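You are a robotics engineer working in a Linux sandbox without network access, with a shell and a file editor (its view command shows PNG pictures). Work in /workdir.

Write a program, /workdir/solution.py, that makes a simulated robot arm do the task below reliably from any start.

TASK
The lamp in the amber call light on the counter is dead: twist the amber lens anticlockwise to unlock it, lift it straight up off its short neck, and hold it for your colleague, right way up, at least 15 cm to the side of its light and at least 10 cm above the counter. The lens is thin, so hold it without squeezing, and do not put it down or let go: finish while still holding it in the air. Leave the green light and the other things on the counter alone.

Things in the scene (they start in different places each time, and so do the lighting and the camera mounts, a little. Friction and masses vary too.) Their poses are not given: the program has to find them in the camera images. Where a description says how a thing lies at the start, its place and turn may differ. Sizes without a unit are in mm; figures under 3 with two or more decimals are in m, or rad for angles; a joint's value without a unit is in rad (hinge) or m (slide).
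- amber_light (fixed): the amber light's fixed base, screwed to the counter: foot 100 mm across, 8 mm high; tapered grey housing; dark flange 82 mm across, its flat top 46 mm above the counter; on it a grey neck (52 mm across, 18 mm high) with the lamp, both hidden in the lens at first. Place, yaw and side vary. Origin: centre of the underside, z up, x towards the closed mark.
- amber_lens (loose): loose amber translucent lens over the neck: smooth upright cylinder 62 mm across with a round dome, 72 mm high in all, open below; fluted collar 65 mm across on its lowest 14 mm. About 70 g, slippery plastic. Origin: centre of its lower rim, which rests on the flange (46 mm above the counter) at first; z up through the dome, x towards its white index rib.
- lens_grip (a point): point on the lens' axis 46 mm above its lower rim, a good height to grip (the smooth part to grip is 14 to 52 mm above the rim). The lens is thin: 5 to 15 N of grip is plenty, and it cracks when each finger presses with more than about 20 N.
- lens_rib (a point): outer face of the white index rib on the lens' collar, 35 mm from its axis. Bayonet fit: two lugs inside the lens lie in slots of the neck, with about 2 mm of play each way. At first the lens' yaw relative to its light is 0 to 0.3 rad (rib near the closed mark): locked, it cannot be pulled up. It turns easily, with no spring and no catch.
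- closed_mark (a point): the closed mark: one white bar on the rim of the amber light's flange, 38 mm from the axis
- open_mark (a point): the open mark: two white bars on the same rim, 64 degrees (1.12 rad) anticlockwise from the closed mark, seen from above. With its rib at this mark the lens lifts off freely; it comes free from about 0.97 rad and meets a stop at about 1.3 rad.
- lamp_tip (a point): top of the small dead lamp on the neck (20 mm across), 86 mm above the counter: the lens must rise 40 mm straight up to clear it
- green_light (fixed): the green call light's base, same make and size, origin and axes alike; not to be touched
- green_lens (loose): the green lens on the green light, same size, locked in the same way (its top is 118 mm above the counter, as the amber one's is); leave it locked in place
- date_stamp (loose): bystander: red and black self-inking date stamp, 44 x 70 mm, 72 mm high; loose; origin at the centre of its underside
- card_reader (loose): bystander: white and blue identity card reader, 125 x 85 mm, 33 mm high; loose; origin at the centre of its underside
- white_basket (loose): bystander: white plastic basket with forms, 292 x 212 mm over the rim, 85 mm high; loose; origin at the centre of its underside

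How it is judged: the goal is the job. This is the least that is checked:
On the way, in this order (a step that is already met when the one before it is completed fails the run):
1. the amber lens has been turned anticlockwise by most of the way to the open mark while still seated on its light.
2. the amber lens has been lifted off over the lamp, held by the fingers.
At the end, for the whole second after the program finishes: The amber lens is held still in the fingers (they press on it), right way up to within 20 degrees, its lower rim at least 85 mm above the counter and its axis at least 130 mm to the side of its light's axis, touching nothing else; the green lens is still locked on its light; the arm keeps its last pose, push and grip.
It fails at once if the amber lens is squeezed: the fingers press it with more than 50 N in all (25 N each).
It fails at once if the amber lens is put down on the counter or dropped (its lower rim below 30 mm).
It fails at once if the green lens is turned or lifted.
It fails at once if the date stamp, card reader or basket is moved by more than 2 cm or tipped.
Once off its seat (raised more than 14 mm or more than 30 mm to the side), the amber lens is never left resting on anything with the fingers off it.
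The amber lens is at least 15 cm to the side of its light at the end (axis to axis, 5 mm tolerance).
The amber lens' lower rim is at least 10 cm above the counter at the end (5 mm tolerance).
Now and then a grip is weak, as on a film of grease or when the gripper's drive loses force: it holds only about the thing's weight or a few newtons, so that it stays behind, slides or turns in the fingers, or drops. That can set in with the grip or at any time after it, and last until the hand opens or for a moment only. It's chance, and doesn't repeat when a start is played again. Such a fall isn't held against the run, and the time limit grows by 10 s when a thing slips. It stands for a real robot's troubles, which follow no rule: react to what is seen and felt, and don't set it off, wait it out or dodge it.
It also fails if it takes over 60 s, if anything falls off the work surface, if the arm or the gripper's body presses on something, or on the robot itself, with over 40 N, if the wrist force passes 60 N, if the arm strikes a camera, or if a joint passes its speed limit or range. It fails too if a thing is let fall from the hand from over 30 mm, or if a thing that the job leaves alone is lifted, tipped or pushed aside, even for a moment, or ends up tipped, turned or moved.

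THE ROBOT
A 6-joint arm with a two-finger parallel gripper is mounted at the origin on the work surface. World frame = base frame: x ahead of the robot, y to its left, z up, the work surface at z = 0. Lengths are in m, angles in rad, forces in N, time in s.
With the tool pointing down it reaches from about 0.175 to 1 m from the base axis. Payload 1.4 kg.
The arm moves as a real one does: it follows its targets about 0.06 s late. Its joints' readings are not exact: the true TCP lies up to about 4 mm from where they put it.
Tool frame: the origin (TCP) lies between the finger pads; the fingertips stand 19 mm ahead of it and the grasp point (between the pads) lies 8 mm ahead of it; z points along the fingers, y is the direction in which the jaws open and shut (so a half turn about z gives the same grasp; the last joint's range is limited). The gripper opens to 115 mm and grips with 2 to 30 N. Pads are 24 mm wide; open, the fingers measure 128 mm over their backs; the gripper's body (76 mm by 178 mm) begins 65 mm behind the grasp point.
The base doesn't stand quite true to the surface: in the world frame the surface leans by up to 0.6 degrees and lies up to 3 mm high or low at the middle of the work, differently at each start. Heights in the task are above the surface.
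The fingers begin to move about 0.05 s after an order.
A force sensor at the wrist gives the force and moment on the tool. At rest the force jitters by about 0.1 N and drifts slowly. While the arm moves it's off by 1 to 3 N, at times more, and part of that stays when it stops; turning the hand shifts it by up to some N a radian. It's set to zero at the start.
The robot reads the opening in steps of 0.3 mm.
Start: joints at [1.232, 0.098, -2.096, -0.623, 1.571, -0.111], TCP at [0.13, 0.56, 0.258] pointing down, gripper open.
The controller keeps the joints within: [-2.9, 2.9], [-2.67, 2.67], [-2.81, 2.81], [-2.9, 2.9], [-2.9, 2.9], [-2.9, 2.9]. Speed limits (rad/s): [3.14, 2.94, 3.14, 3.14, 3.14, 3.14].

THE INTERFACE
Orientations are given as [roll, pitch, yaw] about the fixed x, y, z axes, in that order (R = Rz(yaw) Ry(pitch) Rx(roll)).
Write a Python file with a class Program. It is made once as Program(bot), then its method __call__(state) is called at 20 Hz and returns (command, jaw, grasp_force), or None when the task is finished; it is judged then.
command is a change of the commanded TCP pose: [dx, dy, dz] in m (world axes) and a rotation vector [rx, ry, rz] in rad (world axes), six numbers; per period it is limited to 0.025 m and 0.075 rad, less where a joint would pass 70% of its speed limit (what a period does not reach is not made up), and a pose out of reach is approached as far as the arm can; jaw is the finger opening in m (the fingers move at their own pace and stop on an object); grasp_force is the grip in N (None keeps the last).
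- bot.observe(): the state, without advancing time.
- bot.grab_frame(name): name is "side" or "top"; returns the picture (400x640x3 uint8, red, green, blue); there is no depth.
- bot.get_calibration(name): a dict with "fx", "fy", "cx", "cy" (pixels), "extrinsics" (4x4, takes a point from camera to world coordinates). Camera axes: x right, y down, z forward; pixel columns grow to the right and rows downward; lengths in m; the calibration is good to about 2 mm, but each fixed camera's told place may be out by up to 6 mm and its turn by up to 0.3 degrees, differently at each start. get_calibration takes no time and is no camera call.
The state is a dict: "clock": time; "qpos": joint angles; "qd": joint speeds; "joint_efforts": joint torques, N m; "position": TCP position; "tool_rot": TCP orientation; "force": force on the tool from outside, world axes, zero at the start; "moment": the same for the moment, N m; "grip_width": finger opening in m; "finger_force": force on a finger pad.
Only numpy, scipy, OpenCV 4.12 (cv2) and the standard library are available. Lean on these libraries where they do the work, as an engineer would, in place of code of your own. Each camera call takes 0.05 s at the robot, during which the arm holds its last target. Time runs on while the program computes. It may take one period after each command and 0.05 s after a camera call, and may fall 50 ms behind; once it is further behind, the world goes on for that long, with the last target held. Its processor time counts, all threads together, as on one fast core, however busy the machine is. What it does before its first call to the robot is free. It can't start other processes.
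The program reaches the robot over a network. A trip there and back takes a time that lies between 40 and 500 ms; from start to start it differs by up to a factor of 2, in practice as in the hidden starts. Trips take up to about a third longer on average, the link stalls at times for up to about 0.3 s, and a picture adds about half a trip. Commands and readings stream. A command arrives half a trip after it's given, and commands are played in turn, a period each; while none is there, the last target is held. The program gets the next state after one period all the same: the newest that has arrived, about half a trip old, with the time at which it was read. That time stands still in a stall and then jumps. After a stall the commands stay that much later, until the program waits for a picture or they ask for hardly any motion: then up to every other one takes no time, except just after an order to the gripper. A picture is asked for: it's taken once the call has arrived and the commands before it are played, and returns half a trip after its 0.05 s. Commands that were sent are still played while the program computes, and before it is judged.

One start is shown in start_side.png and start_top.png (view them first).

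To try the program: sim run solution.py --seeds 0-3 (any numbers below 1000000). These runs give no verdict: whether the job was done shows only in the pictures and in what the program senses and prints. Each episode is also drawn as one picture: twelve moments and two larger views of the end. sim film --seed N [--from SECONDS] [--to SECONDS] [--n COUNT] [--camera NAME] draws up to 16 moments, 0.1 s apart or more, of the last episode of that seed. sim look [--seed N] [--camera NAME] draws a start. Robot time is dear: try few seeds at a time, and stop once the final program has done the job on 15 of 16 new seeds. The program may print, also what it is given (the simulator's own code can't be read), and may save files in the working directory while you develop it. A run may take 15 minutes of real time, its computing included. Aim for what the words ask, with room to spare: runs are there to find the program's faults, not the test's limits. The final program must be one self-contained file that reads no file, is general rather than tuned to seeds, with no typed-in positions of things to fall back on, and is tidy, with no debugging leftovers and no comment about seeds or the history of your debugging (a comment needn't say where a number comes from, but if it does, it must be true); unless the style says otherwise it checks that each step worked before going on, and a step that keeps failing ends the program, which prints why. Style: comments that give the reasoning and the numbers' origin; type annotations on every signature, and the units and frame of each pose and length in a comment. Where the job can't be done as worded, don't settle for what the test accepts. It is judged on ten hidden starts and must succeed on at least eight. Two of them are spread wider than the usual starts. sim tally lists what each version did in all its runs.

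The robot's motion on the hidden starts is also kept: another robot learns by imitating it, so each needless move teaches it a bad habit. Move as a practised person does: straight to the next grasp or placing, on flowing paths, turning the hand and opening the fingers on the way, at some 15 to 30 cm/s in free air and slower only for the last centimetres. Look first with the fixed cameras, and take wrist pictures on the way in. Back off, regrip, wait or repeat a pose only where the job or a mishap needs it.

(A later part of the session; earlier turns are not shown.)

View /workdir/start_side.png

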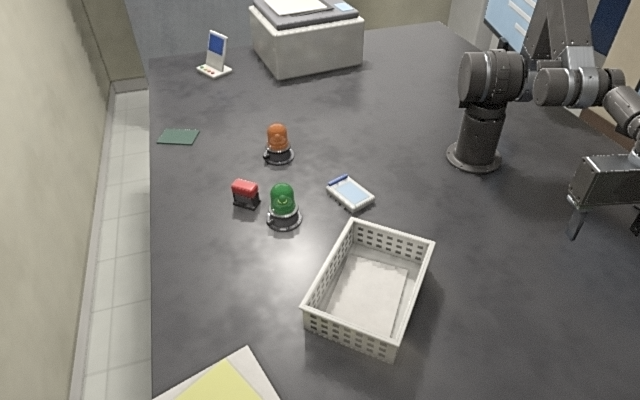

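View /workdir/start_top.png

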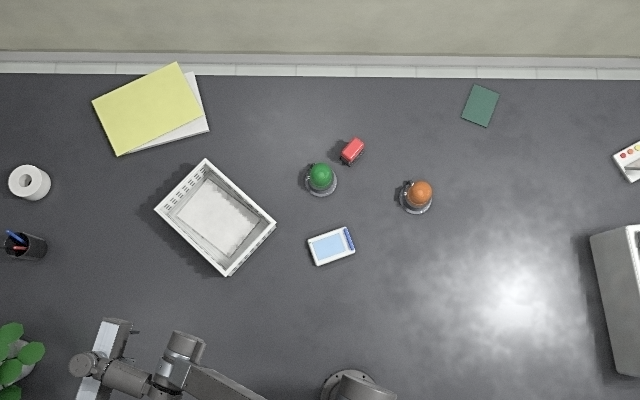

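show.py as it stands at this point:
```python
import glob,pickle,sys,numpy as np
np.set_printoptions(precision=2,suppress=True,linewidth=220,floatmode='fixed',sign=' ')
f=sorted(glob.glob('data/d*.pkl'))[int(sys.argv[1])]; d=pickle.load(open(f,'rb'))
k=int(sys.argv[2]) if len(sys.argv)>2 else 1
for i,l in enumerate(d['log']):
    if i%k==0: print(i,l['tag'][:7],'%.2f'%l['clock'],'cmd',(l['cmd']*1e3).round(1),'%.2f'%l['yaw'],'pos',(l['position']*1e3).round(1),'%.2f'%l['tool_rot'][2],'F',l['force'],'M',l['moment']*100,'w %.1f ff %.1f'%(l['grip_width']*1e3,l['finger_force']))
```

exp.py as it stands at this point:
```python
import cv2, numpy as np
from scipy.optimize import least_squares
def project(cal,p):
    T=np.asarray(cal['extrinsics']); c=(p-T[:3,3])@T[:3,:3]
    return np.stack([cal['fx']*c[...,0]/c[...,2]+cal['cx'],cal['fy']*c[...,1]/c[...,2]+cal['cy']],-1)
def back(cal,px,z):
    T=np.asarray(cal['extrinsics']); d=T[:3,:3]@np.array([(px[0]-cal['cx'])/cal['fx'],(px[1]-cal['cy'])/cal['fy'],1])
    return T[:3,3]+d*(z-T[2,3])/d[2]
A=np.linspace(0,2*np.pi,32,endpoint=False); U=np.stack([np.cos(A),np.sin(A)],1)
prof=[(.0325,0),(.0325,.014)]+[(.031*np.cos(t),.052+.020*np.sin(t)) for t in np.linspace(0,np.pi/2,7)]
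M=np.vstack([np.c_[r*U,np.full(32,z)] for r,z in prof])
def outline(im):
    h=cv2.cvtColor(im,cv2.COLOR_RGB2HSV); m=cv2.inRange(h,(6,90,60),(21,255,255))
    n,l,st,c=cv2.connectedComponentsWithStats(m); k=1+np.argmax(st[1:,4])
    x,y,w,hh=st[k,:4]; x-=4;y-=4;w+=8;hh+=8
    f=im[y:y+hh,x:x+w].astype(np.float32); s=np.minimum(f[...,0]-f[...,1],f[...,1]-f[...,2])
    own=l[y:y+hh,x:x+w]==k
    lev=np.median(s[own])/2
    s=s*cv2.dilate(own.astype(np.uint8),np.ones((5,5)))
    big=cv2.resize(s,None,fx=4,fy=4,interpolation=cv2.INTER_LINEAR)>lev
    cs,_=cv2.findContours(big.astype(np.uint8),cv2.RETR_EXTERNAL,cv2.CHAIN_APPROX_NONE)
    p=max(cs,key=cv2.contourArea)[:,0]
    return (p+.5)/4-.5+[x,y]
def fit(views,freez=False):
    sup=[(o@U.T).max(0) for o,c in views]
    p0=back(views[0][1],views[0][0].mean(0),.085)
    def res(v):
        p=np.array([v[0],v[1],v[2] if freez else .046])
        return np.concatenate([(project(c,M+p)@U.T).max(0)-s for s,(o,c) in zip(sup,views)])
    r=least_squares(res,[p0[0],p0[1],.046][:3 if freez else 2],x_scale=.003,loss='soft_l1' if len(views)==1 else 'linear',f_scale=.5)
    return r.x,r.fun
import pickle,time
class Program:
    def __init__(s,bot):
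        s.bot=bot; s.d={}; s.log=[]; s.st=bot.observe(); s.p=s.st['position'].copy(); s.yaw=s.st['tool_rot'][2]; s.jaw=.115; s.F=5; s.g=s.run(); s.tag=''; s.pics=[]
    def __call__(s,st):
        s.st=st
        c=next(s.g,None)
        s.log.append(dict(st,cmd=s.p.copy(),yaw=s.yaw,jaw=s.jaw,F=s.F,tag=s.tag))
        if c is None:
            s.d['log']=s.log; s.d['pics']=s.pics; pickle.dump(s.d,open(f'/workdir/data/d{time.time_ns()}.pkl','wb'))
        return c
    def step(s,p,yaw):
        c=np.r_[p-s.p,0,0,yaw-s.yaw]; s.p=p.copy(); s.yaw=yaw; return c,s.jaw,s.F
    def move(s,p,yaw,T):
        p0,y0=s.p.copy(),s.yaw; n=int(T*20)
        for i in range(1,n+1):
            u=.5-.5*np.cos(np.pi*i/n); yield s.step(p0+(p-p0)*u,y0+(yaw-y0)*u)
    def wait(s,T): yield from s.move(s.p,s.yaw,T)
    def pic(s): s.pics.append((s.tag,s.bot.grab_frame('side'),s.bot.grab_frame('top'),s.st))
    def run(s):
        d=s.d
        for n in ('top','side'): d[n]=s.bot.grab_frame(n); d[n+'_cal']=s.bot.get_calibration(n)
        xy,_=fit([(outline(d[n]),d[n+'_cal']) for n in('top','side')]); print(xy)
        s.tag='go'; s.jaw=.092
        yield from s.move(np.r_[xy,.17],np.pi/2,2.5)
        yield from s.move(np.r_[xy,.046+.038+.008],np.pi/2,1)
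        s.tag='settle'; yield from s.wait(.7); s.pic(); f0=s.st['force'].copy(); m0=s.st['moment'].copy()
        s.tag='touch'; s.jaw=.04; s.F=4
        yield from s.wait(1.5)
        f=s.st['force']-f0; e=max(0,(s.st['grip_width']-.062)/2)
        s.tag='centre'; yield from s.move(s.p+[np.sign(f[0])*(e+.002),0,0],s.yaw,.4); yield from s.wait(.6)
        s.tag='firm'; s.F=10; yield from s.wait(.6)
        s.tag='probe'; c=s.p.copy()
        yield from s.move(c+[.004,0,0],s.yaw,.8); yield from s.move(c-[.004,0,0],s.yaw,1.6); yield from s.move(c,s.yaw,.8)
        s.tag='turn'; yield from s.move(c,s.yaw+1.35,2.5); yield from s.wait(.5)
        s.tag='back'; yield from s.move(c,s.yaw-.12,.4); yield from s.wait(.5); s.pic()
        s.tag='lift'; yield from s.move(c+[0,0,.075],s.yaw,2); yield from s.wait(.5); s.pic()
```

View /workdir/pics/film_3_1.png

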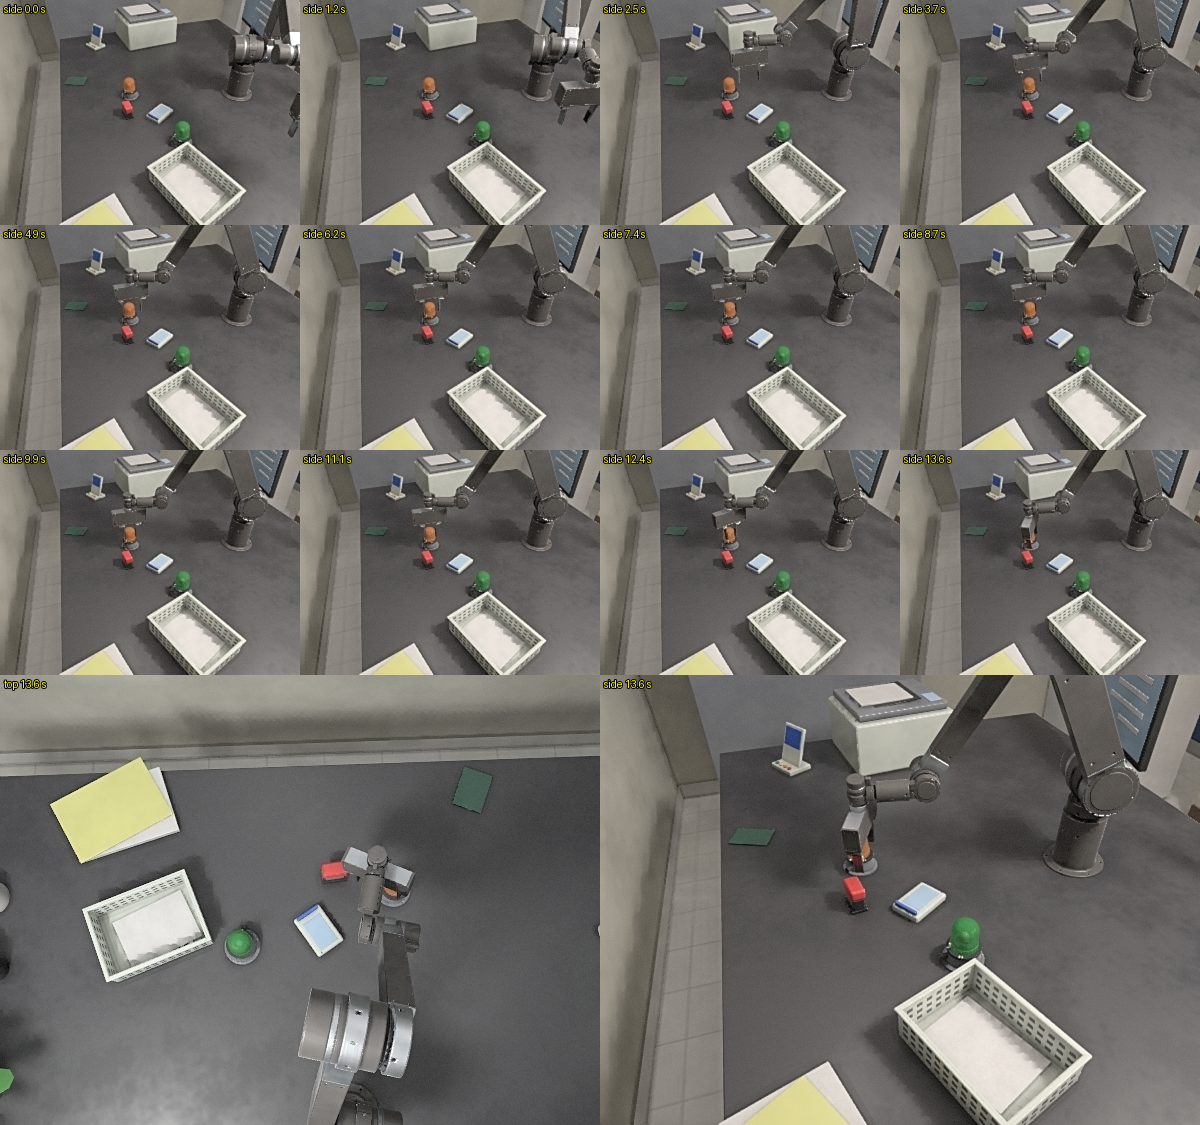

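```bash
cd /workdir; sed -i 's/        c=next(s.g,None)/        c=next(s.g,None) if np.linalg.norm(st["force"])<32 else None/' exp.py; sim run exp.py --seeds 1; python3 show.py -1 2
```

```text
seed 1: ran (14.02 s)
  peaks (forces smoothed over 0.04 s; joint_speed as a share of its limit): {'wrist_N': 45.04, 'joint_speed': 0.43}
  printed:
    [ 0.60100201 -0.15293293]
seed 1 drawn, picture: /workdir/pics/film_4_1.png
1 run
0 go 0.00 cmd [ 130.30  559.40  257.30] 1.34 pos [ 129.80  560.10  257.40] 1.34 F [ 0.00  0.00  0.00] M [ 0.70  0.46  0.26] w 115.2 ff 0.0
2 go 0.53 cmd [ 134.00  553.80  256.70] 1.35 pos [ 129.80  560.10  257.50] 1.34 F [ 0.07  0.00 -0.01] M [ 0.19  0.60  0.36] w 115.2 ff 0.0
4 go 0.61 cmd [ 141.40  542.60  255.30] 1.35 pos [ 129.90  560.10  257.50] 1.34 F [-0.16  0.12 -0.28] M [ 0.07  1.47  0.11] w 114.5 ff 0.0
6 go 0.72 cmd [ 152.20  526.10  253.30] 1.35 pos [ 132.30  557.30  257.70] 1.35 F [-0.51  0.59 -0.60] M [ 4.32  2.02 -0.22] w 100.3 ff 0.0
8 go 0.82 cmd [ 166.50  504.60  250.60] 1.36 pos [ 138.00  548.10  256.10] 1.35 F [-0.47  0.57 -0.15] M [ 3.25  2.34 -0.48] w 93.0 ff 0.0
10 go 0.92 cmd [ 183.90  478.30  247.40] 1.37 pos [ 146.50  534.80  254.10] 1.35 F [-0.66  0.70 -0.24] M [ 2.97  1.09  0.47] w 92.3 ff 0.0
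12 go 1.02 cmd [ 204.10  447.60  243.60] 1.38 pos [ 160.40  513.40  251.60] 1.36 F [-0.54  0.31  0.06] M [ 1.61  1.24 -0.62] w 92.0 ff 0.0
14 go 1.12 cmd [ 226.90  413.10  239.40] 1.39 pos [ 176.60  488.70  248.70] 1.37 F [-0.57  0.41 -0.18] M [ 1.75  1.58 -0.66] w 92.0 ff 0.0
16 go 1.23 cmd [ 251.90  375.30  234.80] 1.40 pos [ 195.70  459.60  245.20] 1.38 F [-0.70  0.57  0.15] M [ 1.83  1.06 -0.35] w 92.0 ff 0.0
18 go 1.30 cmd [ 278.70  334.80  229.80] 1.41 pos [ 211.70  435.00  242.20] 1.39 F [-0.61  0.44  1.15] M [ 1.37  1.76 -0.54] w 92.0 ff 0.0
20 go 1.43 cmd [ 306.80  292.20  224.60] 1.43 pos [ 241.30  389.70  236.80] 1.40 F [ 1.45  0.92 -0.50] M [ 1.10  0.79 -0.63] w 92.0 ff 0.0
22 go 1.52 cmd [ 335.90  248.30  219.20] 1.44 pos [ 267.20  350.10  232.20] 1.41 F [ 0.08  0.38  0.34] M [ 0.98  0.07 -0.65] w 92.0 ff 0.0
24 go 1.62 cmd [ 365.40  203.60  213.70] 1.46 pos [ 292.10  311.40  227.50] 1.42 F [-0.82  0.71 -0.77] M [-1.43  2.53 -1.28] w 92.0 ff 0.0
26 go 1.72 cmd [ 394.90  158.90  208.20] 1.47 pos [ 315.00  278.00  224.00] 1.44 F [-0.73  0.26 -0.19] M [ 3.01  1.85 -1.05] w 92.0 ff 0.0
28 go 1.83 cmd [ 424.00  114.90  202.80] 1.49 pos [ 347.00  229.40  218.60] 1.45 F [ 0.20  0.61  1.45] M [-0.93 -0.23  0.14] w 92.0 ff 0.0
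30 go 1.93 cmd [ 452.10   72.30  197.60] 1.50 pos [ 374.30  187.60  213.80] 1.46 F [ 1.05  0.71 -0.23] M [-0.31  0.16 -0.34] w 92.0 ff 0.0
32 go 2.02 cmd [ 478.90   31.80  192.70] 1.51 pos [ 396.60  152.80  209.10] 1.48 F [-0.27  0.11 -0.40] M [-1.10 -0.57 -0.05] w 92.0 ff 0.0
34 go 2.13 cmd [503.90  -6.00 188.00] 1.52 pos [ 428.50  104.40  202.90] 1.49 F [-0.96  1.47 -0.32] M [-0.11 -0.25 -0.22] w 92.0 ff 0.0
36 go 2.23 cmd [526.70 -40.50 183.80] 1.53 pos [ 453.50   66.60  198.10] 1.50 F [ 1.71  0.76 -0.33] M [-1.90 -1.04 -0.75] w 92.0 ff 0.0
38 go 2.33 cmd [546.90 -71.10 180.00] 1.54 pos [ 479.70   27.10  192.80] 1.51 F [ 0.65  0.04  0.42] M [-1.99 -1.59 -0.14] w 92.0 ff 0.0
40 go 2.42 cmd [564.30 -97.40 176.80] 1.55 pos [503.90  -9.40 188.10] 1.53 F [ 0.15 -0.60  0.01] M [-1.75 -0.79 -0.04] w 92.0 ff 0.0
42 go 2.52 cmd [ 578.60 -119.00  174.20] 1.56 pos [525.70 -42.30 183.90] 1.54 F [-0.07  0.61  0.78] M [-3.69 -1.26  0.41] w 92.0 ff 0.0
44 go 2.62 cmd [ 589.50 -135.50  172.10] 1.57 pos [545.00 -71.10 180.50] 1.55 F [ 0.49  0.23  0.68] M [-2.84 -2.45  0.38] w 92.0 ff 0.0
46 go 2.73 cmd [ 596.80 -146.60  170.80] 1.57 pos [561.40 -95.40 177.80] 1.55 F [ 0.60 -1.00  0.41] M [-3.81 -1.37  0.08] w 92.0 ff 0.0
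48 go 2.83 cmd [ 600.50 -152.20  170.10] 1.57 pos [ 574.30 -114.80  175.40] 1.56 F [ 0.32 -0.40  0.30] M [-3.40 -2.53 -0.89] w 92.0 ff 0.0
50 go 2.93 cmd [ 601.00 -152.90  169.50] 1.57 pos [ 584.40 -129.80  173.60] 1.56 F [ 0.05 -0.24  0.39] M [-4.18 -1.66 -0.10] w 92.0 ff 0.0
52 go 3.02 cmd [ 601.00 -152.90  165.70] 1.57 pos [ 589.70 -137.20  172.50] 1.57 F [ 0.59 -0.55  0.06] M [-3.56 -2.52  0.24] w 92.0 ff 0.0
54 go 3.12 cmd [ 601.00 -152.90  158.60] 1.57 pos [ 591.90 -139.90  172.00] 1.57 F [ 0.49 -0.17  0.02] M [-3.14 -1.83  0.96] w 92.0 ff 0.0
56 go 3.23 cmd [ 601.00 -152.90  148.70] 1.57 pos [ 591.90 -139.80  171.20] 1.57 F [ 0.22  0.31  0.14] M [-0.85  1.53 -0.39] w 92.0 ff 0.0
58 go 3.30 cmd [ 601.00 -152.90  137.10] 1.57 pos [ 592.30 -139.70  168.90] 1.57 F [ 0.05  0.23  0.44] M [-0.40 -0.20 -0.13] w 92.0 ff 0.0
60 go 3.42 cmd [ 601.00 -152.90  124.90] 1.57 pos [ 592.30 -139.50  157.80] 1.57 F [ 0.77  0.41  0.44] M [-0.00 -0.44 -0.50] w 92.0 ff 0.0
62 go 3.52 cmd [ 601.00 -152.90  113.30] 1.57 pos [ 591.90 -139.30  145.40] 1.57 F [-0.63  0.33 -0.11] M [-0.36  0.11 -0.69] w 92.0 ff 0.0
64 go 3.62 cmd [ 601.00 -152.90  103.40] 1.57 pos [ 591.70 -139.20  132.30] 1.57 F [ 0.37 -0.01 -0.64] M [-0.61 -0.70  0.03] w 92.0 ff 0.0
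66 go 3.73 cmd [ 601.00 -152.90   96.30] 1.57 pos [ 591.60 -139.20  119.80] 1.57 F [ 0.58  0.46 -0.51] M [-0.23 -0.92 -0.40] w 92.0 ff 0.0
68 go 3.83 cmd [ 601.00 -152.90   92.50] 1.57 pos [ 591.60 -139.20  108.80] 1.57 F [ 0.30  0.09 -0.38] M [-0.26 -0.45 -0.94] w 92.0 ff 0.0
70 settle 3.92 cmd [ 601.00 -152.90   92.00] 1.57 pos [ 591.60 -139.20  100.10] 1.57 F [-0.19  0.13 -0.65] M [-0.20 -0.85 -0.60] w 92.0 ff 0.0
72 settle 4.02 cmd [ 601.00 -152.90   92.00] 1.57 pos [ 591.70 -139.20   94.90] 1.57 F [ 0.03  0.25 -0.43] M [-0.19 -0.37 -0.62] w 92.0 ff 0.0
74 settle 4.12 cmd [ 601.00 -152.90   92.00] 1.57 pos [ 591.80 -139.30   92.70] 1.57 F [ 0.13  0.19 -0.36] M [-0.57 -0.26 -1.85] w 92.0 ff 0.0
76 settle 4.23 cmd [ 601.00 -152.90   92.00] 1.57 pos [ 592.00 -139.40   93.30] 1.57 F [ 0.25  0.08 -0.07] M [-0.91  0.18  0.01] w 92.0 ff 0.0
78 settle 4.32 cmd [ 601.00 -152.90   92.00] 1.57 pos [ 592.10 -139.40   93.80] 1.57 F [ 0.20  0.18 -0.03] M [-1.52 -1.02 -0.38] w 92.0 ff 0.0
80 settle 4.42 cmd [ 601.00 -152.90   92.00] 1.57 pos [ 592.20 -139.40   94.00] 1.57 F [ 0.06  0.17 -0.03] M [ 0.12  0.21 -0.22] w 92.0 ff 0.0
82 settle 4.50 cmd [ 601.00 -152.90   92.00] 1.57 pos [ 592.20 -139.40   94.00] 1.57 F [ 0.08  0.30  0.02] M [-0.64  0.30  0.22] w 92.0 ff 0.0
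84 touch 4.62 cmd [ 601.00 -152.90   92.00] 1.57 pos [ 592.20 -139.40   94.00] 1.57 F [ 0.05  0.22 -0.14] M [ 0.06 -0.46  0.45] w 92.0 ff 0.0
86 touch 5.21 cmd [ 601.00 -152.90   92.00] 1.57 pos [ 592.20 -139.30   94.00] 1.57 F [ 0.05  0.17 -0.06] M [-0.14  0.51  0.37] w 92.0 ff 0.0
88 touch 5.32 cmd [ 601.00 -152.90   92.00] 1.57 pos [ 592.20 -139.30   94.00] 1.57 F [ 0.04  0.19  0.02] M [-1.35  0.38  0.43] w 90.2 ff 0.0
90 touch 5.41 cmd [ 601.00 -152.90   92.00] 1.57 pos [ 593.00 -139.00   94.50] 1.57 F [ 8.99  1.42  0.54] M [  23.44 -159.82   12.91] w 79.1 ff 4.2
92 touch 5.51 cmd [ 601.00 -152.90   92.00] 1.57 pos [ 594.40 -138.80   95.70] 1.57 F [ 8.00  1.87  0.23] M [  30.27 -146.23   13.59] w 74.6 ff 4.1
94 touch 5.62 cmd [ 601.00 -152.90   92.00] 1.57 pos [ 594.60 -138.80   95.90] 1.57 F [ 8.12  1.59  0.28] M [  25.55 -147.35   13.06] w 74.3 ff 4.1
96 touch 5.72 cmd [ 601.00 -152.90   92.00] 1.57 pos [ 594.60 -138.80   95.90] 1.57 F [ 8.05  1.61  0.27] M [  25.85 -146.70   13.24] w 74.3 ff 4.1
98 touch 5.82 cmd [ 601.00 -152.90   92.00] 1.57 pos [ 594.60 -138.80   95.90] 1.57 F [ 8.05  1.59  0.23] M [  25.64 -146.75   13.76] w 74.3 ff 4.1
100 touch 5.89 cmd [ 601.00 -152.90   92.00] 1.57 pos [ 594.60 -138.80   95.90] 1.57 F [ 8.01  1.59  0.22] M [  26.00 -146.26   12.74] w 74.3 ff 4.1
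102 touch 6.01 cmd [ 601.00 -152.90   92.00] 1.57 pos [ 594.60 -138.80   95.90] 1.57 F [ 8.06  1.61  0.23] M [  24.90 -147.09   13.81] w 74.3 ff 4.1
104 touch 6.12 cmd [ 601.00 -152.90   92.00] 1.57 pos [ 594.60 -138.80   95.90] 1.57 F [ 8.06  1.59  0.27] M [  25.93 -147.63   13.80] w 74.3 ff 4.1
106 touch 6.22 cmd [ 601.00 -152.90   92.00] 1.57 pos [ 594.60 -138.70   95.90] 1.57 F [ 8.10  1.62  0.29] M [  25.51 -147.14   13.80] w 74.3 ff 4.1
108 touch 6.30 cmd [ 601.00 -152.90   92.00] 1.57 pos [ 594.60 -138.80   95.90] 1.57 F [ 8.08  1.54  0.27] M [  25.57 -147.27   13.20] w 74.3 ff 4.1
110 touch 6.40 cmd [ 601.00 -152.90   92.00] 1.57 pos [ 594.60 -138.70   95.90] 1.57 F [ 8.03  1.53  0.32] M [  26.00 -147.87   14.84] w 74.3 ff 4.1
112 touch 6.52 cmd [ 601.00 -152.90   92.00] 1.57 pos [ 594.60 -138.80   95.90] 1.57 F [ 7.98  1.54  0.30] M [  25.40 -147.30   12.74] w 74.3 ff 4.1
114 centre 6.62 cmd [ 601.30 -152.90   92.00] 1.57 pos [ 594.60 -138.80   95.90] 1.57 F [ 8.08  1.69  0.34] M [  25.65 -147.48   13.84] w 74.3 ff 4.1
116 centre 6.71 cmd [ 603.50 -152.90   92.00] 1.57 pos [ 594.60 -138.80   95.90] 1.57 F [ 8.01  1.61  0.31] M [  25.21 -147.61   14.26] w 74.3 ff 4.1
118 centre 6.82 cmd [ 606.60 -152.90   92.00] 1.57 pos [ 594.60 -138.80   95.90] 1.57 F [ 8.00  1.55  0.13] M [  25.12 -146.10   13.82] w 74.3 ff 4.0
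120 centre 6.92 cmd [ 608.80 -152.90   92.00] 1.57 pos [ 595.70 -138.70   96.60] 1.57 F [ 7.71  2.33 -0.23] M [  37.66 -145.38   15.47] w 71.1 ff 4.1
122 centre 7.02 cmd [ 609.10 -152.90   92.00] 1.57 pos [ 598.30 -138.60   96.80] 1.57 F [ 8.09  1.69 -1.82] M [  31.19 -139.91   13.04] w 65.9 ff 4.0
124 centre 7.12 cmd [ 609.10 -152.90   92.00] 1.57 pos [ 601.50 -138.60   96.70] 1.57 F [ 7.93  2.63 -1.23] M [  40.80 -143.98   15.18] w 59.3 ff 4.1
126 centre 7.21 cmd [ 609.10 -152.90   92.00] 1.57 pos [ 602.90 -138.60   96.60] 1.57 F [ 4.32  2.37  1.67] M [ 40.04 -80.10  12.76] w 56.9 ff 4.1
128 centre 7.31 cmd [ 609.10 -152.90   92.00] 1.57 pos [ 603.00 -138.60   96.60] 1.57 F [ 4.64  2.40  2.33] M [ 38.94 -86.36  11.93] w 56.9 ff 4.1
130 centre 7.40 cmd [ 609.10 -152.90   92.00] 1.57 pos [ 602.90 -138.70   96.60] 1.57 F [ 4.70  2.34  2.20] M [ 38.65 -87.07  12.51] w 56.9 ff 4.1
132 centre 7.52 cmd [ 609.10 -152.90   92.00] 1.57 pos [ 602.90 -138.60   96.60] 1.57 F [ 4.58  2.33  2.25] M [ 39.00 -87.51  12.35] w 56.9 ff 4.1
134 firm 7.62 cmd [ 609.10 -152.90   92.00] 1.57 pos [ 602.90 -138.70   96.60] 1.57 F [ 4.56  2.42  2.17] M [ 38.46 -87.03  12.40] w 56.9 ff 4.1
136 firm 7.72 cmd [ 609.10 -152.90   92.00] 1.57 pos [ 602.90 -138.60   96.60] 1.57 F [ 4.63  2.36  2.29] M [ 38.90 -87.27  12.75] w 56.9 ff 4.1
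138 firm 7.82 cmd [ 609.10 -152.90   92.00] 1.57 pos [ 603.00 -138.70   96.60] 1.57 F [ 5.30  2.55  2.42] M [ 43.15 -99.90  15.67] w 56.6 ff 9.8
140 firm 7.92 cmd [ 609.10 -152.90   92.00] 1.57 pos [ 603.00 -138.60   96.60] 1.57 F [ 5.26  2.55  2.29] M [  42.50 -101.14   14.67] w 56.6 ff 9.8
142 firm 8.01 cmd [ 609.10 -152.90   92.00] 1.57 pos [ 603.00 -138.60   96.60] 1.57 F [ 5.29  2.58  2.31] M [ 42.92 -98.57  15.55] w 56.6 ff 9.8
144 firm 8.12 cmd [ 609.10 -152.90   92.00] 1.57 pos [ 603.00 -138.70   96.60] 1.57 F [ 5.25  2.53  2.39] M [ 43.16 -99.38  15.69] w 56.6 ff 9.8
146 probe 8.20 cmd [ 609.20 -152.90   92.00] 1.57 pos [ 602.90 -138.60   96.60] 1.57 F [ 5.35  2.61  2.29] M [ 42.20 -99.90  15.05] w 56.6 ff 9.8
148 probe 8.32 cmd [ 609.50 -152.90   92.00] 1.57 pos [ 603.00 -138.60   96.60] 1.57 F [ 5.23  2.54  2.29] M [ 42.77 -99.94  15.01] w 56.6 ff 9.8
150 probe 8.42 cmd [ 610.00 -152.90   92.00] 1.57 pos [ 602.90 -138.60   96.60] 1.57 F [ 5.31  2.54  2.37] M [ 43.69 -99.72  14.74] w 56.6 ff 9.8
152 probe 8.52 cmd [ 610.70 -152.90   92.00] 1.57 pos [ 602.90 -138.70   96.60] 1.57 F [ 5.22  2.55  2.39] M [  42.58 -100.12   14.69] w 56.6 ff 9.8
154 probe 8.62 cmd [ 611.50 -152.90   92.00] 1.57 pos [ 603.00 -138.60   96.60] 1.57 F [ 4.16  2.21  1.95] M [ 36.31 -79.57  13.58] w 56.6 ff 9.8
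156 probe 8.72 cmd [ 612.20 -152.90   92.00] 1.57 pos [ 603.20 -138.80   96.40] 1.57 F [ 2.66  2.85  4.91] M [ 44.88 -42.07   4.39] w 56.6 ff 9.9
158 probe 8.82 cmd [ 612.80 -152.90   92.00] 1.57 pos [ 603.70 -139.10   96.10] 1.57 F [-0.15  3.46  9.13] M [51.61 31.75 -3.97] w 56.6 ff 10.0
160 probe 8.91 cmd [ 613.10 -152.90   92.00] 1.57 pos [ 604.10 -139.20   95.80] 1.57 F [-0.99  2.98  8.89] M [41.88 46.52 -5.03] w 56.6 ff 9.9
162 probe 9.02 cmd [ 613.10 -152.90   92.00] 1.57 pos [ 604.50 -139.40   95.70] 1.57 F [-1.77  2.60  8.90] M [33.22 66.66 -7.96] w 56.2 ff 9.9
164 probe 9.10 cmd [ 613.00 -152.90   92.00] 1.57 pos [ 604.70 -139.40   95.50] 1.57 F [-2.17  2.59  9.09] M [33.26 76.02 -7.61] w 56.2 ff 9.9
166 probe 9.22 cmd [ 612.70 -152.90   92.00] 1.57 pos [ 604.80 -139.50   95.40] 1.57 F [-2.15  2.58  9.29] M [33.48 78.81 -8.03] w 56.2 ff 9.9
168 probe 9.32 cmd [ 612.20 -152.90   92.00] 1.57 pos [ 604.80 -139.50   95.40] 1.57 F [-2.21  2.61  9.23] M [33.15 76.76 -7.80] w 56.2 ff 9.9
170 probe 9.43 cmd [ 611.70 -152.90   92.00] 1.57 pos [ 604.80 -139.50   95.40] 1.57 F [-2.20  2.63  9.24] M [34.41 77.98 -8.13] w 56.2 ff 9.9
172 probe 9.51 cmd [ 611.00 -152.90   92.00] 1.57 pos [ 604.80 -139.50   95.40] 1.57 F [-0.86  2.30  8.90] M [29.37 48.08 -6.75] w 56.2 ff 9.9
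174 probe 9.62 cmd [ 610.30 -152.90   92.00] 1.57 pos [ 604.70 -139.40   95.40] 1.57 F [ 0.73  2.39  9.24] M [28.15 15.49 -5.07] w 56.2 ff 9.9
176 probe 9.72 cmd [ 609.50 -152.90   92.00] 1.57 pos [ 604.50 -139.30   95.50] 1.57 F [ 2.73  1.58  7.27] M [ 17.60 -31.93   2.85] w 56.2 ff 9.8
178 probe 9.81 cmd [ 608.70 -152.90   92.00] 1.57 pos [ 604.10 -139.10   95.50] 1.57 F [ 4.45  1.24  5.74] M [ 14.57 -71.74   9.99] w 56.2 ff 9.8
180 probe 9.91 cmd [ 608.00 -152.90   92.00] 1.57 pos [ 603.70 -138.90   95.60] 1.57 F [ 6.18  1.56  4.25] M [  20.04 -110.49   13.87] w 56.2 ff 9.8
182 probe 10.02 cmd [ 607.20 -152.90   92.00] 1.57 pos [ 603.30 -138.60   95.80] 1.57 F [ 9.71  1.12  1.12] M [  14.17 -182.69   18.79] w 56.2 ff 9.8
184 probe 10.11 cmd [ 606.60 -152.90   92.00] 1.57 pos [ 603.00 -138.40   96.00] 1.57 F [12.19  1.06 -0.14] M [  16.86 -233.78   22.52] w 56.6 ff 9.7
186 probe 10.19 cmd [ 606.00 -152.90   92.00] 1.57 pos [ 602.90 -138.30   96.20] 1.57 F [13.59  1.59 -0.12] M [  25.01 -256.51   23.65] w 56.2 ff 9.8
188 probe 10.32 cmd [ 605.60 -152.90   92.00] 1.57 pos [ 602.50 -138.10   96.60] 1.57 F [16.04  1.88 -1.17] M [  36.08 -294.53   23.84] w 56.2 ff 9.9
190 probe 10.41 cmd [ 605.30 -152.90   92.00] 1.57 pos [ 602.30 -137.90   96.80] 1.57 F [18.28  2.45 -2.47] M [  44.16 -327.72   25.40] w 56.2 ff 9.9
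192 probe 10.51 cmd [ 605.20 -152.90   92.00] 1.57 pos [ 602.10 -137.70   96.90] 1.57 F [20.24  2.35 -3.59] M [  43.68 -353.18   25.83] w 56.6 ff 9.8
194 probe 10.62 cmd [ 605.20 -152.90   92.00] 1.57 pos [ 601.80 -137.70   96.90] 1.57 F [20.37  2.31 -3.82] M [  41.59 -355.06   26.57] w 57.3 ff 9.8
196 probe 10.72 cmd [ 605.50 -152.90   92.00] 1.57 pos [ 601.60 -137.70   96.90] 1.57 F [20.22  2.29 -3.70] M [  42.44 -355.90   26.39] w 57.6 ff 9.8
198 probe 10.82 cmd [ 606.00 -152.90   92.00] 1.57 pos [ 601.50 -137.70   96.90] 1.57 F [20.31  2.35 -3.73] M [  42.19 -355.49   26.18] w 57.6 ff 9.8
200 probe 10.91 cmd [ 606.70 -152.90   92.00] 1.57 pos [ 601.50 -137.70   96.90] 1.57 F [20.37  2.31 -3.72] M [  42.42 -355.45   26.01] w 57.6 ff 9.8
202 probe 11.02 cmd [ 607.50 -152.90   92.00] 1.57 pos [ 601.50 -137.70   96.90] 1.57 F [20.29  2.42 -4.40] M [  45.15 -352.55   26.03] w 57.6 ff 9.8
204 probe 11.12 cmd [ 608.20 -152.90   92.00] 1.57 pos [ 601.80 -137.70   97.00] 1.57 F [20.32  2.81 -6.07] M [  53.78 -347.71   26.69] w 57.3 ff 9.8
206 probe 11.21 cmd [ 608.80 -152.90   92.00] 1.57 pos [ 602.20 -137.80   96.90] 1.57 F [16.94  4.32 -3.26] M [  79.14 -293.28   30.79] w 56.2 ff 10.1
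208 probe 11.32 cmd [ 609.10 -152.90   92.00] 1.57 pos [ 602.50 -137.90   96.80] 1.57 F [ 9.89  5.79  3.48] M [  98.54 -168.74   29.52] w 56.2 ff 10.3
210 turn 11.43 cmd [ 609.10 -152.90   92.00] 1.57 pos [ 602.70 -138.10   96.80] 1.57 F [ 7.09  5.59  5.46] M [  93.46 -110.69   22.16] w 56.2 ff 10.3
212 turn 11.53 cmd [ 609.10 -152.90   92.00] 1.58 pos [ 602.80 -138.20   96.70] 1.57 F [ 5.69  5.19  6.39] M [ 89.04 -85.14  14.96] w 56.2 ff 10.2
214 turn 11.62 cmd [ 609.10 -152.90   92.00] 1.60 pos [ 602.90 -138.30   96.70] 1.57 F [ 5.23  5.22  6.88] M [ 87.17 -75.14  11.87] w 56.2 ff 10.2
216 turn 11.71 cmd [ 609.10 -152.90   92.00] 1.64 pos [ 602.80 -138.40   96.70] 1.58 F [ 4.76  4.70  7.03] M [ 79.54 -66.14   6.49] w 56.2 ff 10.2
218 turn 11.82 cmd [ 609.10 -152.90   92.00] 1.68 pos [ 602.70 -138.60   96.70] 1.59 F [ 3.63  3.18  6.96] M [ 46.54 -50.17   0.78] w 56.2 ff 9.9
220 turn 11.90 cmd [ 609.10 -152.90   92.00] 1.73 pos [ 602.50 -138.80   96.50] 1.61 F [ 1.57  2.93  8.19] M [37.21 -5.73 -4.38] w 56.2 ff 9.9
222 turn 11.99 cmd [ 609.10 -152.90   92.00] 1.78 pos [ 602.30 -138.90   96.40] 1.64 F [-0.23  1.89  9.15] M [24.98 43.12 -8.13] w 56.2 ff 9.8
224 turn 12.12 cmd [ 609.10 -152.90   92.00] 1.85 pos [ 602.10 -139.00   96.30] 1.70 F [-1.01  1.81  8.61] M [10.36 54.80 -7.85] w 56.2 ff 9.7
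226 turn 12.22 cmd [ 609.10 -152.90   92.00] 1.92 pos [ 602.00 -139.00   96.20] 1.75 F [-1.62  2.53  9.29] M [24.40 71.09 -9.43] w 56.2 ff 9.9
228 turn 12.31 cmd [ 609.10 -152.90   92.00] 2.00 pos [ 601.50 -138.80   95.80] 1.81 F [-3.89  2.86  9.73] M [ 25.98 119.65 -16.97] w 55.9 ff 10.0
230 turn 12.40 cmd [ 609.10 -152.90   92.00] 2.08 pos [ 600.70 -138.80   95.20] 1.87 F [-6.70  2.25 10.59] M [ 12.98 178.08 -24.85] w 55.9 ff 10.1
232 turn 12.51 cmd [ 609.10 -152.90   92.00] 2.16 pos [ 599.70 -138.80   94.50] 1.95 F [-18.06   7.22  21.59] M [ 82.94 377.60 -63.38] w 55.9 ff 11.4
```

```bash
cd /workdir; cat > solution.py <<'E'
"""Twist the amber lens off its call light and hold it up to one side."""
from __future__ import annotations

from collections import deque
from typing import Any, Generator

import cv2
import numpy as np
from scipy.optimize import least_squares
from scipy.spatial import cKDTree
from scipy.spatial.transform import Rotation

Array = np.ndarray
Order = tuple[Array, float, float]
Steps = Generator[Order, None, Any]

DT = 0.05
UP = np.array([0.0, 0.0, 1.0])
SEAT_Z = 0.046
LENS_R = 0.031
PLAY = 0.002
GRASP_AHEAD = 0.008
GRIP_HEIGHT = 0.038
TWIST = 1.05
OPEN = 0.092
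TOUCH_N, TWIST_N, CARRY_N = 4.0, 8.0, 12.0
HOLD_RIM_Z = 0.14
HOLD_ASIDE = 0.19

ANGLES = np.linspace(0, 2 * np.pi, 32, endpoint=False)
RING = np.c_[np.cos(ANGLES), np.sin(ANGLES)]


def lathe(profile):
    return np.vstack([np.c_[r * RING, np.full(len(RING), z)] for r, z in profile])


LENS_SHAPE = lathe([(0.0325, 0.0), (0.0325, 0.014)] + [
    (LENS_R * np.cos(a), 0.052 + 0.020 * np.sin(a)) for a in np.linspace(0, np.pi / 2, 7)])
LIGHT_SHAPE = lathe([(0.058, 0.0), (0.058, SEAT_Z), (0.036, 0.118)])


class Failed(Exception):
    pass


class View:
    def __init__(self, bot, name):
        self.image = bot.grab_frame(name)
        cal = bot.get_calibration(name)
        self.focal = np.array([cal["fx"], cal["fy"]])
        self.centre = np.array([cal["cx"], cal["cy"]])
        pose = np.asarray(cal["extrinsics"])
        self.axes, self.eye = pose[:3, :3], pose[:3, 3]

    def project(self, points):
        local = (points - self.eye) @ self.axes
        return self.centre + self.focal * local[..., :2] / local[..., 2:]

    def on_plane(self, pixels, z):
        flat = (pixels - self.centre) / self.focal
        rays = np.concatenate([flat, np.ones_like(flat[..., :1])], -1) @ self.axes.T
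        return self.eye + rays * (z - self.eye[2]) / rays[..., 2:]

    def amber_outlines(self):
        mask = cv2.inRange(cv2.cvtColor(self.image, cv2.COLOR_RGB2HSV), (6, 90, 60), (21, 255, 255))
        _, labels, stats, _ = cv2.connectedComponentsWithStats(mask)
        outlines = []
        for label in 1 + np.flatnonzero((stats[1:, 4] > 80) & (stats[1:, 4] < 2500)):
            x, y, w, h = stats[label, :4]
            x0, y0 = max(x - 4, 0), max(y - 4, 0)
            box = np.s_[y0:y + h + 4, x0:x + w + 4]
            red, green, blue = cv2.split(self.image[box].astype(np.float32))
            own = labels[box] == label
            amber = np.minimum(red - green, green - blue) * cv2.dilate(own.astype(np.uint8), np.ones((5, 5)))
            fine = cv2.resize(amber, None, fx=4, fy=4) > np.median(amber[own]) / 2
            contours, _ = cv2.findContours(fine.astype(np.uint8), cv2.RETR_EXTERNAL, cv2.CHAIN_APPROX_NONE)
            if contours:
                outlines.append((max(contours, key=cv2.contourArea)[:, 0] + 0.5) / 4 - 0.5 + [x0, y0])
        return outlines


def extents(pixels):
    return (pixels @ RING.T).max(0)


def find_seated_lens(top, side):
    fits = []
    for above in top.amber_outlines():
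        guess = top.on_plane(above.mean(0), SEAT_Z + 0.036)
        for beside in side.amber_outlines():
            if np.linalg.norm(side.project(guess) - beside.mean(0)) > 25:
                continue
            seen = np.r_[extents(above), extents(beside)]

            def misfit(xy):
                shape = LENS_SHAPE + [*xy, SEAT_Z]
                return np.r_[extents(top.project(shape)), extents(side.project(shape))] - seen
            fits.append(least_squares(misfit, guess[:2], x_scale=0.003))
    if not fits:
        raise Failed("no lens")
    return np.r_[min(fits, key=lambda f: f.cost).x, SEAT_Z]


def find_clutter(top, seat):
    edges = cv2.Canny(cv2.GaussianBlur(top.image, (3, 3), 0), 90, 180)
    cv2.fillConvexPoly(edges, cv2.convexHull(top.project(LIGHT_SHAPE + [*seat[:2], 0]).round().astype(np.int32)), 0)
    return cKDTree(top.on_plane(np.argwhere(edges)[:, ::-1], 0.075)[:, :2])


def pointing_down(yaw):
    return Rotation.from_euler("xyz", [np.pi, 0, yaw])


def heading(yaw):
    return np.array([np.cos(yaw), np.sin(yaw), 0.0])


def ease(u):
    return 0.5 - 0.5 * np.cos(np.pi * np.clip(u, 0, 1))


def rounded(points, cuts):
    """Dense polyline."""
    parts = [points[0][None]]
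    u = np.linspace(0, 1, 30)[:, None]
    for before, corner, after, (cut_in, cut_out) in zip(points, points[1:], points[2:], cuts):
        a = corner + (before - corner) * min(0.5, cut_in / max(np.linalg.norm(before - corner), 1e-6))
        b = corner + (after - corner) * min(0.5, cut_out / max(np.linalg.norm(after - corner), 1e-6))
        parts.append((1 - u) ** 2 * a + 2 * u * (1 - u) * corner + u ** 2 * b)
    return np.vstack(parts + [points[-1][None]])


def timed(path, slow_start=0.0, slow_end=0.0):
    along = np.r_[0, np.cumsum(np.linalg.norm(np.diff(path, axis=0), axis=1))]
    s = np.linspace(0, along[-1], 400)
    ds = max(s[1], 1e-7)
    dense = np.stack([np.interp(s, along, path[:, k]) for k in range(3)], 1)
    limit = np.full(len(s), 0.28)
    limit[s < slow_start] = 0.035
    limit[s > s[-1] - slow_end] = 0.09
    limit[[0, -1]] = 0
    speed = np.sqrt((limit ** 2 + 2 * 0.6 * np.abs(s[:, None] - s)).min(1))
    t = np.r_[0, np.cumsum(2 * ds / np.maximum(speed[1:] + speed[:-1], 1e-6))]
    ticks = np.linspace(0, t[-1], int(np.ceil(t[-1] / DT)) + 1)[1:]
    return np.stack([np.interp(ticks, t, dense[:, k]) for k in range(3)], 1)


class Program:
    def __init__(self, bot):
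        self.bot = bot
        self.state = bot.observe()
        self.recent = deque([self.state], maxlen=40)
        self.target = np.array(self.state["position"])
        self.turn = Rotation.from_euler("xyz", self.state["tool_rot"])
        self.jaw, self.grip = OPEN, TOUCH_N
        self.steps = self.job()

    def __call__(self, state):
        self.state = state
        if state["clock"] > self.recent[-1]["clock"]:
            self.recent.append(state)
        try:
            return next(self.steps, None)
        except Failed as reason:
            print(f"Giving up: {reason}")
            return None

    def order(self, position, turn):
        move, spin = position - self.target, (turn * self.turn.inv()).as_rotvec()
        move *= min(1, 0.02 / max(np.linalg.norm(move), 1e-9))
        spin *= min(1, 0.065 / max(np.linalg.norm(spin), 1e-9))
        self.target, self.turn = self.target + move, Rotation.from_rotvec(spin) * self.turn
        return np.r_[move, spin], self.jaw, self.grip

    def stay(self):
        return self.order(self.target, self.turn)

    def follow(self, points, turn):
        start = self.turn
        spin = (turn * start.inv()).as_rotvec()
        for i, point in enumerate(points, 1):
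            yield self.order(point, Rotation.from_rotvec(spin * ease(i / (0.85 * len(points)))) * start)

    def mean(self, key, states):
        return np.mean([s[key] for s in states], axis=0)

    def touch(self):
        self.jaw, self.grip = 0.0, TOUCH_N
        for _ in range(60):
            yield self.stay()
            last = list(self.recent)[-3:]
            if min(s["finger_force"] for s in last) > 0.3 and np.ptp([s["grip_width"] for s in last]) < 0.0007:
                break
        else:
            raise Failed("no touch")
        free = [s for s in self.recent if s["finger_force"] < 0.05][-3:]
        self.zero_force, self.zero_moment = self.mean("force", free), self.mean("moment", free)
        return last[-2:]

    def job(self):
        top, side = View(self.bot, "top"), View(self.bot, "side")
        seat = find_seated_lens(top, side)
        clutter = find_clutter(top, seat)
        sight = seat - side.eye
        best = np.arctan2(-sight[1], -sight[0]) - TWIST
        yaws = best + np.linspace(-0.5, 1.4, 20)
        room = [clutter.query([seat[:2] + k * 0.05 * heading(y + np.pi / 2)[:2] for k in (-1, 1)])[0].min() for y in yaws]
        yaw = yaws[np.argmax(np.minimum(room, 0.04) - 0.005 * np.abs(yaws - best))]
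        grasp = seat + UP * (GRIP_HEIGHT + GRASP_AHEAD)
        print("seat", seat, "yaw", yaw, np.round(room, 3))
        self.tag = "go"
        path = rounded([self.target, grasp + 0.12 * UP, grasp], [(0.15, 0.06)])
        yield from self.follow(timed(path, slow_end=0.02), pointing_down(yaw))
        self.tag = "touch"
        last = yield from self.touch()
        force = self.mean("force", last) - self.zero_force
        moment = self.mean("moment", last) - self.zero_moment
        here, width = self.mean("position", last), self.mean("grip_width", last)
        along, across = heading(yaw), heading(yaw + np.pi / 2)
        push = force @ across
        offset, spread = 0.0, 0.005
        axis = here.copy()
        if abs(push) > 3:
            offset = (moment[2] + np.sign(push) * width / 2 * (force @ along)) / push
            spread = 0.0015
            axis += np.sign(push) * (max(0, width / 2 - LENS_R) + PLAY) * across + offset * along
        print("touch", push, width, offset, "axis-seat", axis - seat)
        # state: axis x, y, offset
        est = np.r_[axis[:2], offset]
        link = np.r_[along[:2], 1]
        cov = spread ** 2 * np.outer(link, link) + 0.001 ** 2 * np.eye(3)
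        self.tag = "centre"
        yield from self.follow(timed(np.array([self.target, np.r_[(axis - offset * along)[:2], self.target[2]]])), self.turn)
        self.grip = TWIST_N
        for _ in range(14): yield self.stay()
        self.tag = "twist"
        n = 40
        for i in range(1, n + 14):
            y = yaw + TWIST * ease(i / n)
            yield self.order(np.r_[est[:2] - est[2] * heading(y)[:2], grasp[2]], pointing_down(y))
            if np.linalg.norm(self.state["force"]) > 22: raise Failed("force")
        self.pic()
        self.tag = "lift"
        ways = [heading(a) for a in ANGLES]
        free = [clutter.query([seat[:2] + d * w[:2] for d in (0.1, 0.145, HOLD_ASIDE)])[0].min() for w in ways]
        way = ways[int(np.argmax(free))]
        high = self.target + (HOLD_RIM_Z - SEAT_Z) * UP
        path = rounded([self.target, high, high + HOLD_ASIDE * way], [(0.035, 0.05)])
        yield from self.follow(timed(path, slow_start=0.02), self.turn)
        self.tag = "hold"
        for _ in range(14): yield self.stay()
        self.pic()
E
cat > wrap.txt <<'E'

import pickle as _pk, time as _tm
class _Bot:
    def __init__(s,b,d): s.b=b; s.d=d
    def observe(s): return s.b.observe()
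    def get_calibration(s,n): c=s.b.get_calibration(n); s.d[n+'_cal']=c; return c
    def grab_frame(s,n):
        im=s.b.grab_frame(n); s.d.setdefault(n,im); s.d['pics'].append((n,len(s.d['log']),im)); return im
_P=Program
class Program(_P):
    def __init__(s,bot):
        s._d={'log':[],'pics':[]}; s._f=f'/workdir/data/d{_tm.time_ns()}.pkl'; s.tag=''
        super().__init__(_Bot(bot,s._d))
    def pic(s): s.bot.grab_frame('side')
    def __call__(s,st):
        c=super().__call__(st)
        g=s.steps; names=[]
        while g is not None and hasattr(g,'gi_code'): names.append(g.gi_code.co_name); g=g.gi_yieldfrom
        s._d['log'].append(dict(st,cmd=s.target.copy(),yaw=s.turn.as_euler('xyz')[2],jaw=s.jaw,F=s.grip,tag=s.tag or '/'.join(n[:6] for n in names[1:])))
        if c is None or np.linalg.norm(st['force'])>35: _pk.dump(s._d,open(s._f,'wb'))
        if c is None: print(s._f)
        return c
E
cat solution.py wrap.txt > dev.py; sim run dev.py --seeds 0-2; python3 show.py -2 2 | grep -v " go "
```

```text
seed 0: ran (12.35 s)
  peaks (forces smoothed over 0.04 s; joint_speed as a share of its limit): {'wrist_N': 8.26, 'joint_speed': 0.26}
  printed:
    seat [0.58383227 0.1086084  0.046     ] yaw 0.2671034252827293 [0.064 0.069 0.072 0.068 0.065 0.063 0.061 0.059 0.058 0.058 0.059 0.057
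     0.052 0.048 0.044 0.04  0.037 0.033 0.03  0.028]
    touch 0.10659532105263057 0.063154 0.0 axis-seat [0.00021448 0.00075601 0.0471116 ]
    /workdir/data/d1799217049141420587.pkl
seed 1: ran (9.22 s)
  peaks (forces smoothed over 0.04 s; joint_speed as a share of its limit): {'wrist_N': 23.62, 'joint_speed': 0.26}
  printed:
    seat [ 0.60100201 -0.15293293  0.046     ] yaw 0.3389162569558594 [0.09  0.091 0.093 0.095 0.098 0.101 0.105 0.11  0.114 0.119 0.124 0.128
     0.133 0.138 0.143 0.147 0.142 0.137 0.132 0.127]
    touch -8.044713225887264 0.07044099999999999 0.00585398793662803 axis-seat [ 0.00935708 -0.00554928  0.04823371]
    Giving up: force
    /workdir/data/d1799217049141291797.pkl
seed 2: ran (11.98 s)
  peaks (forces smoothed over 0.04 s; joint_speed as a share of its limit): {'wrist_N': 19.53, 'joint_speed': 0.26}
  printed:
    seat [0.62471558 0.19522257 0.046     ] yaw 0.3026586190449269 [0.072 0.071 0.07  0.07  0.071 0.068 0.063 0.059 0.055 0.052 0.048 0.045
     0.042 0.04  0.038 0.037 0.038 0.039 0.042 0.045]
    touch -0.17927213620335097 0.063154 0.0 axis-seat [0.00014586 0.00073891 0.04693592]
    /workdir/data/d1799217049141270547.pkl
seed 0 drawn, picture: /workdir/pics/film_7_0.png
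seed 1 drawn, picture: /workdir/pics/film_7_1.png
seed 2 drawn, picture: /workdir/pics/film_7_2.png
3 run
80 touch 4.42 cmd [ 601.00 -152.90   92.00] 0.34 pos [ 600.50 -154.00  100.60] 0.34 F [-0.47 -0.51  0.48] M [-0.80 -1.32 -0.49] w 92.0 ff 0.0
82 touch 4.50 cmd [ 601.00 -152.90   92.00] 0.34 pos [ 600.60 -153.50   95.20] 0.34 F [-0.41  0.15  0.11] M [-1.20 -0.85  0.01] w 92.0 ff 0.0
84 touch 4.62 cmd [ 601.00 -152.90   92.00] 0.34 pos [ 600.40 -152.90   91.30] 0.34 F [-0.49 -0.06 -0.21] M [-0.36 -1.32  0.37] w 88.5 ff 0.0
86 touch 4.72 cmd [ 601.00 -152.90   92.00] 0.34 pos [ 601.20 -153.60   92.30] 0.34 F [ 4.02 -7.98  0.10] M [-136.09  -81.30    2.24] w 75.3 ff 4.1
88 touch 4.82 cmd [ 601.00 -152.90   92.00] 0.34 pos [ 602.60 -154.50   93.90] 0.34 F [ 1.59 -7.72 -0.01] M [-145.88  -38.44   -6.65] w 71.1 ff 4.0
90 centre 4.92 cmd [ 601.30 -153.50   92.00] 0.34 pos [ 602.80 -154.60   94.20] 0.34 F [ 1.77 -7.72 -0.10] M [-143.58  -42.32   -6.10] w 70.4 ff 4.0
92 centre 5.01 cmd [ 603.60 -158.00   92.00] 0.34 pos [ 602.80 -154.50   94.20] 0.34 F [ 1.64 -7.64 -0.04] M [-142.82  -41.83   -5.17] w 70.4 ff 4.0
94 centre 5.12 cmd [ 604.80 -160.40   92.00] 0.34 pos [ 602.80 -154.60   94.20] 0.34 F [ 1.88 -7.56 -0.05] M [-140.64  -44.44   -5.64] w 70.4 ff 4.0
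96 centre 5.22 cmd [ 604.80 -160.40   92.00] 0.34 pos [ 603.50 -156.00   94.80] 0.34 F [ 1.57 -6.93  0.00] M [-138.94  -41.75   -5.40] w 66.6 ff 4.0
98 centre 5.33 cmd [ 604.80 -160.40   92.00] 0.34 pos [ 605.80 -159.20   94.80] 0.34 F [-1.32  0.46  2.52] M [ 20.80  12.52   1.26] w 62.8 ff 3.9
100 centre 5.42 cmd [ 604.80 -160.40   92.00] 0.34 pos [ 606.90 -160.20   94.50] 0.34 F [-1.53  0.47  5.94] M [ 28.83  26.96   0.61] w 62.5 ff 7.8
102 centre 5.52 cmd [ 604.80 -160.40   92.00] 0.34 pos [ 606.90 -160.20   94.40] 0.34 F [-1.19 -0.20  6.02] M [16.03 18.08 -0.05] w 62.5 ff 7.8
104 centre 5.62 cmd [ 604.80 -160.40   92.00] 0.34 pos [ 606.90 -160.20   94.40] 0.34 F [-1.19 -0.11  5.95] M [14.40 16.29 -0.69] w 62.5 ff 7.8
106 centre 5.72 cmd [ 604.80 -160.40   92.00] 0.34 pos [ 606.90 -160.20   94.40] 0.34 F [-1.23 -0.14  5.99] M [14.47 17.01 -0.09] w 62.5 ff 7.8
108 centre 5.83 cmd [ 604.80 -160.40   92.00] 0.34 pos [ 606.90 -160.20   94.40] 0.34 F [-1.17 -0.25  6.02] M [14.75 17.11 -0.68] w 62.5 ff 7.8
110 twist 5.90 cmd [ 604.90 -160.50   92.00] 0.35 pos [ 606.80 -160.20   94.40] 0.34 F [-1.20 -0.12  5.98] M [15.06 16.97 -1.08] w 62.5 ff 7.8
112 twist 6.03 cmd [ 604.90 -160.60   92.00] 0.36 pos [ 606.80 -160.20   94.40] 0.34 F [-1.26 -0.16  5.86] M [15.77 16.77 -0.18] w 62.5 ff 7.8
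114 twist 6.12 cmd [ 605.00 -160.70   92.00] 0.40 pos [ 606.90 -160.20   94.40] 0.34 F [-1.10  0.04  5.86] M [17.29 15.62 -2.06] w 62.5 ff 7.8
116 twist 6.23 cmd [ 605.10 -161.00   92.00] 0.44 pos [ 606.80 -160.20   94.40] 0.36 F [-1.56  1.26  5.89] M [39.77 24.23 -5.26] w 62.5 ff 7.8
118 twist 6.31 cmd [ 605.20 -161.30   92.00] 0.49 pos [ 606.80 -160.20   94.40] 0.37 F [-1.77  1.35  5.90] M [45.12 31.99 -5.60] w 62.5 ff 7.8
120 twist 6.41 cmd [ 605.40 -161.60   92.00] 0.56 pos [ 606.80 -160.20   94.40] 0.41 F [-1.84  0.99  6.60] M [34.50 34.66 -6.43] w 62.5 ff 7.8
122 twist 6.53 cmd [ 605.60 -161.90   92.00] 0.63 pos [ 606.70 -160.30   94.30] 0.46 F [-1.25  0.84  6.14] M [37.92 29.91 -6.23] w 62.5 ff 7.8
124 twist 6.63 cmd [ 605.90 -162.30   92.00] 0.70 pos [ 606.70 -160.50   94.10] 0.53 F [-1.65  1.36  6.22] M [47.50 38.71 -7.40] w 62.5 ff 7.9
126 twist 6.72 cmd [ 606.20 -162.60   92.00] 0.78 pos [ 606.70 -160.60   94.00] 0.59 F [-2.60  1.19  6.96] M [52.54 56.08 -7.17] w 62.5 ff 7.9
128 twist 6.83 cmd [ 606.60 -162.90   92.00] 0.86 pos [ 606.80 -160.90   93.80] 0.66 F [-3.08  1.94  6.54] M [54.99 68.33 -6.88] w 62.5 ff 7.9
130 twist 6.92 cmd [ 606.90 -163.20   92.00] 0.95 pos [ 606.90 -161.20   93.60] 0.74 F [-3.59  2.66  6.25] M [65.65 76.30 -6.70] w 62.5 ff 7.9
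132 twist 7.02 cmd [ 607.30 -163.50   92.00] 1.03 pos [ 607.00 -161.20   93.40] 0.81 F [-3.62  3.28  6.71] M [82.07 90.45 -7.75] w 62.5 ff 7.9
134 twist 7.12 cmd [ 607.70 -163.70   92.00] 1.10 pos [ 607.10 -161.50   93.20] 0.90 F [-4.98  2.99  7.82] M [ 66.03 116.45  -7.65] w 62.5 ff 7.9
136 twist 7.22 cmd [ 608.10 -163.90   92.00] 1.17 pos [ 607.30 -161.80   93.00] 0.98 F [-5.35  2.44  6.43] M [ 67.79 128.58  -8.97] w 62.5 ff 7.9
138 twist 7.32 cmd [ 608.40 -164.00   92.00] 1.24 pos [ 607.40 -161.90   92.80] 1.06 F [-6.49  2.95  8.07] M [ 76.81 153.98 -10.41] w 62.5 ff 8.0
140 twist 7.41 cmd [ 608.70 -164.10   92.00] 1.29 pos [ 607.60 -162.10   92.70] 1.12 F [-6.98  2.68  8.67] M [ 68.63 168.28  -9.85] w 62.5 ff 8.0
142 twist 7.53 cmd [ 609.00 -164.20   92.00] 1.33 pos [ 607.90 -162.50   92.70] 1.20 F [-7.93  3.44  9.37] M [ 76.22 186.97 -10.14] w 62.1 ff 8.0
144 twist 7.62 cmd [ 609.20 -164.20   92.00] 1.36 pos [ 608.10 -162.30   92.70] 1.26 F [-11.01   6.96  13.34] M [133.90 247.75 -17.04] w 62.5 ff 8.0
146 twist 7.72 cmd [ 609.30 -164.20   92.00] 1.38 pos [ 608.20 -162.20   92.70] 1.31 F [-11.69   8.05  14.44] M [152.60 265.66 -19.32] w 62.5 ff 8.0
```

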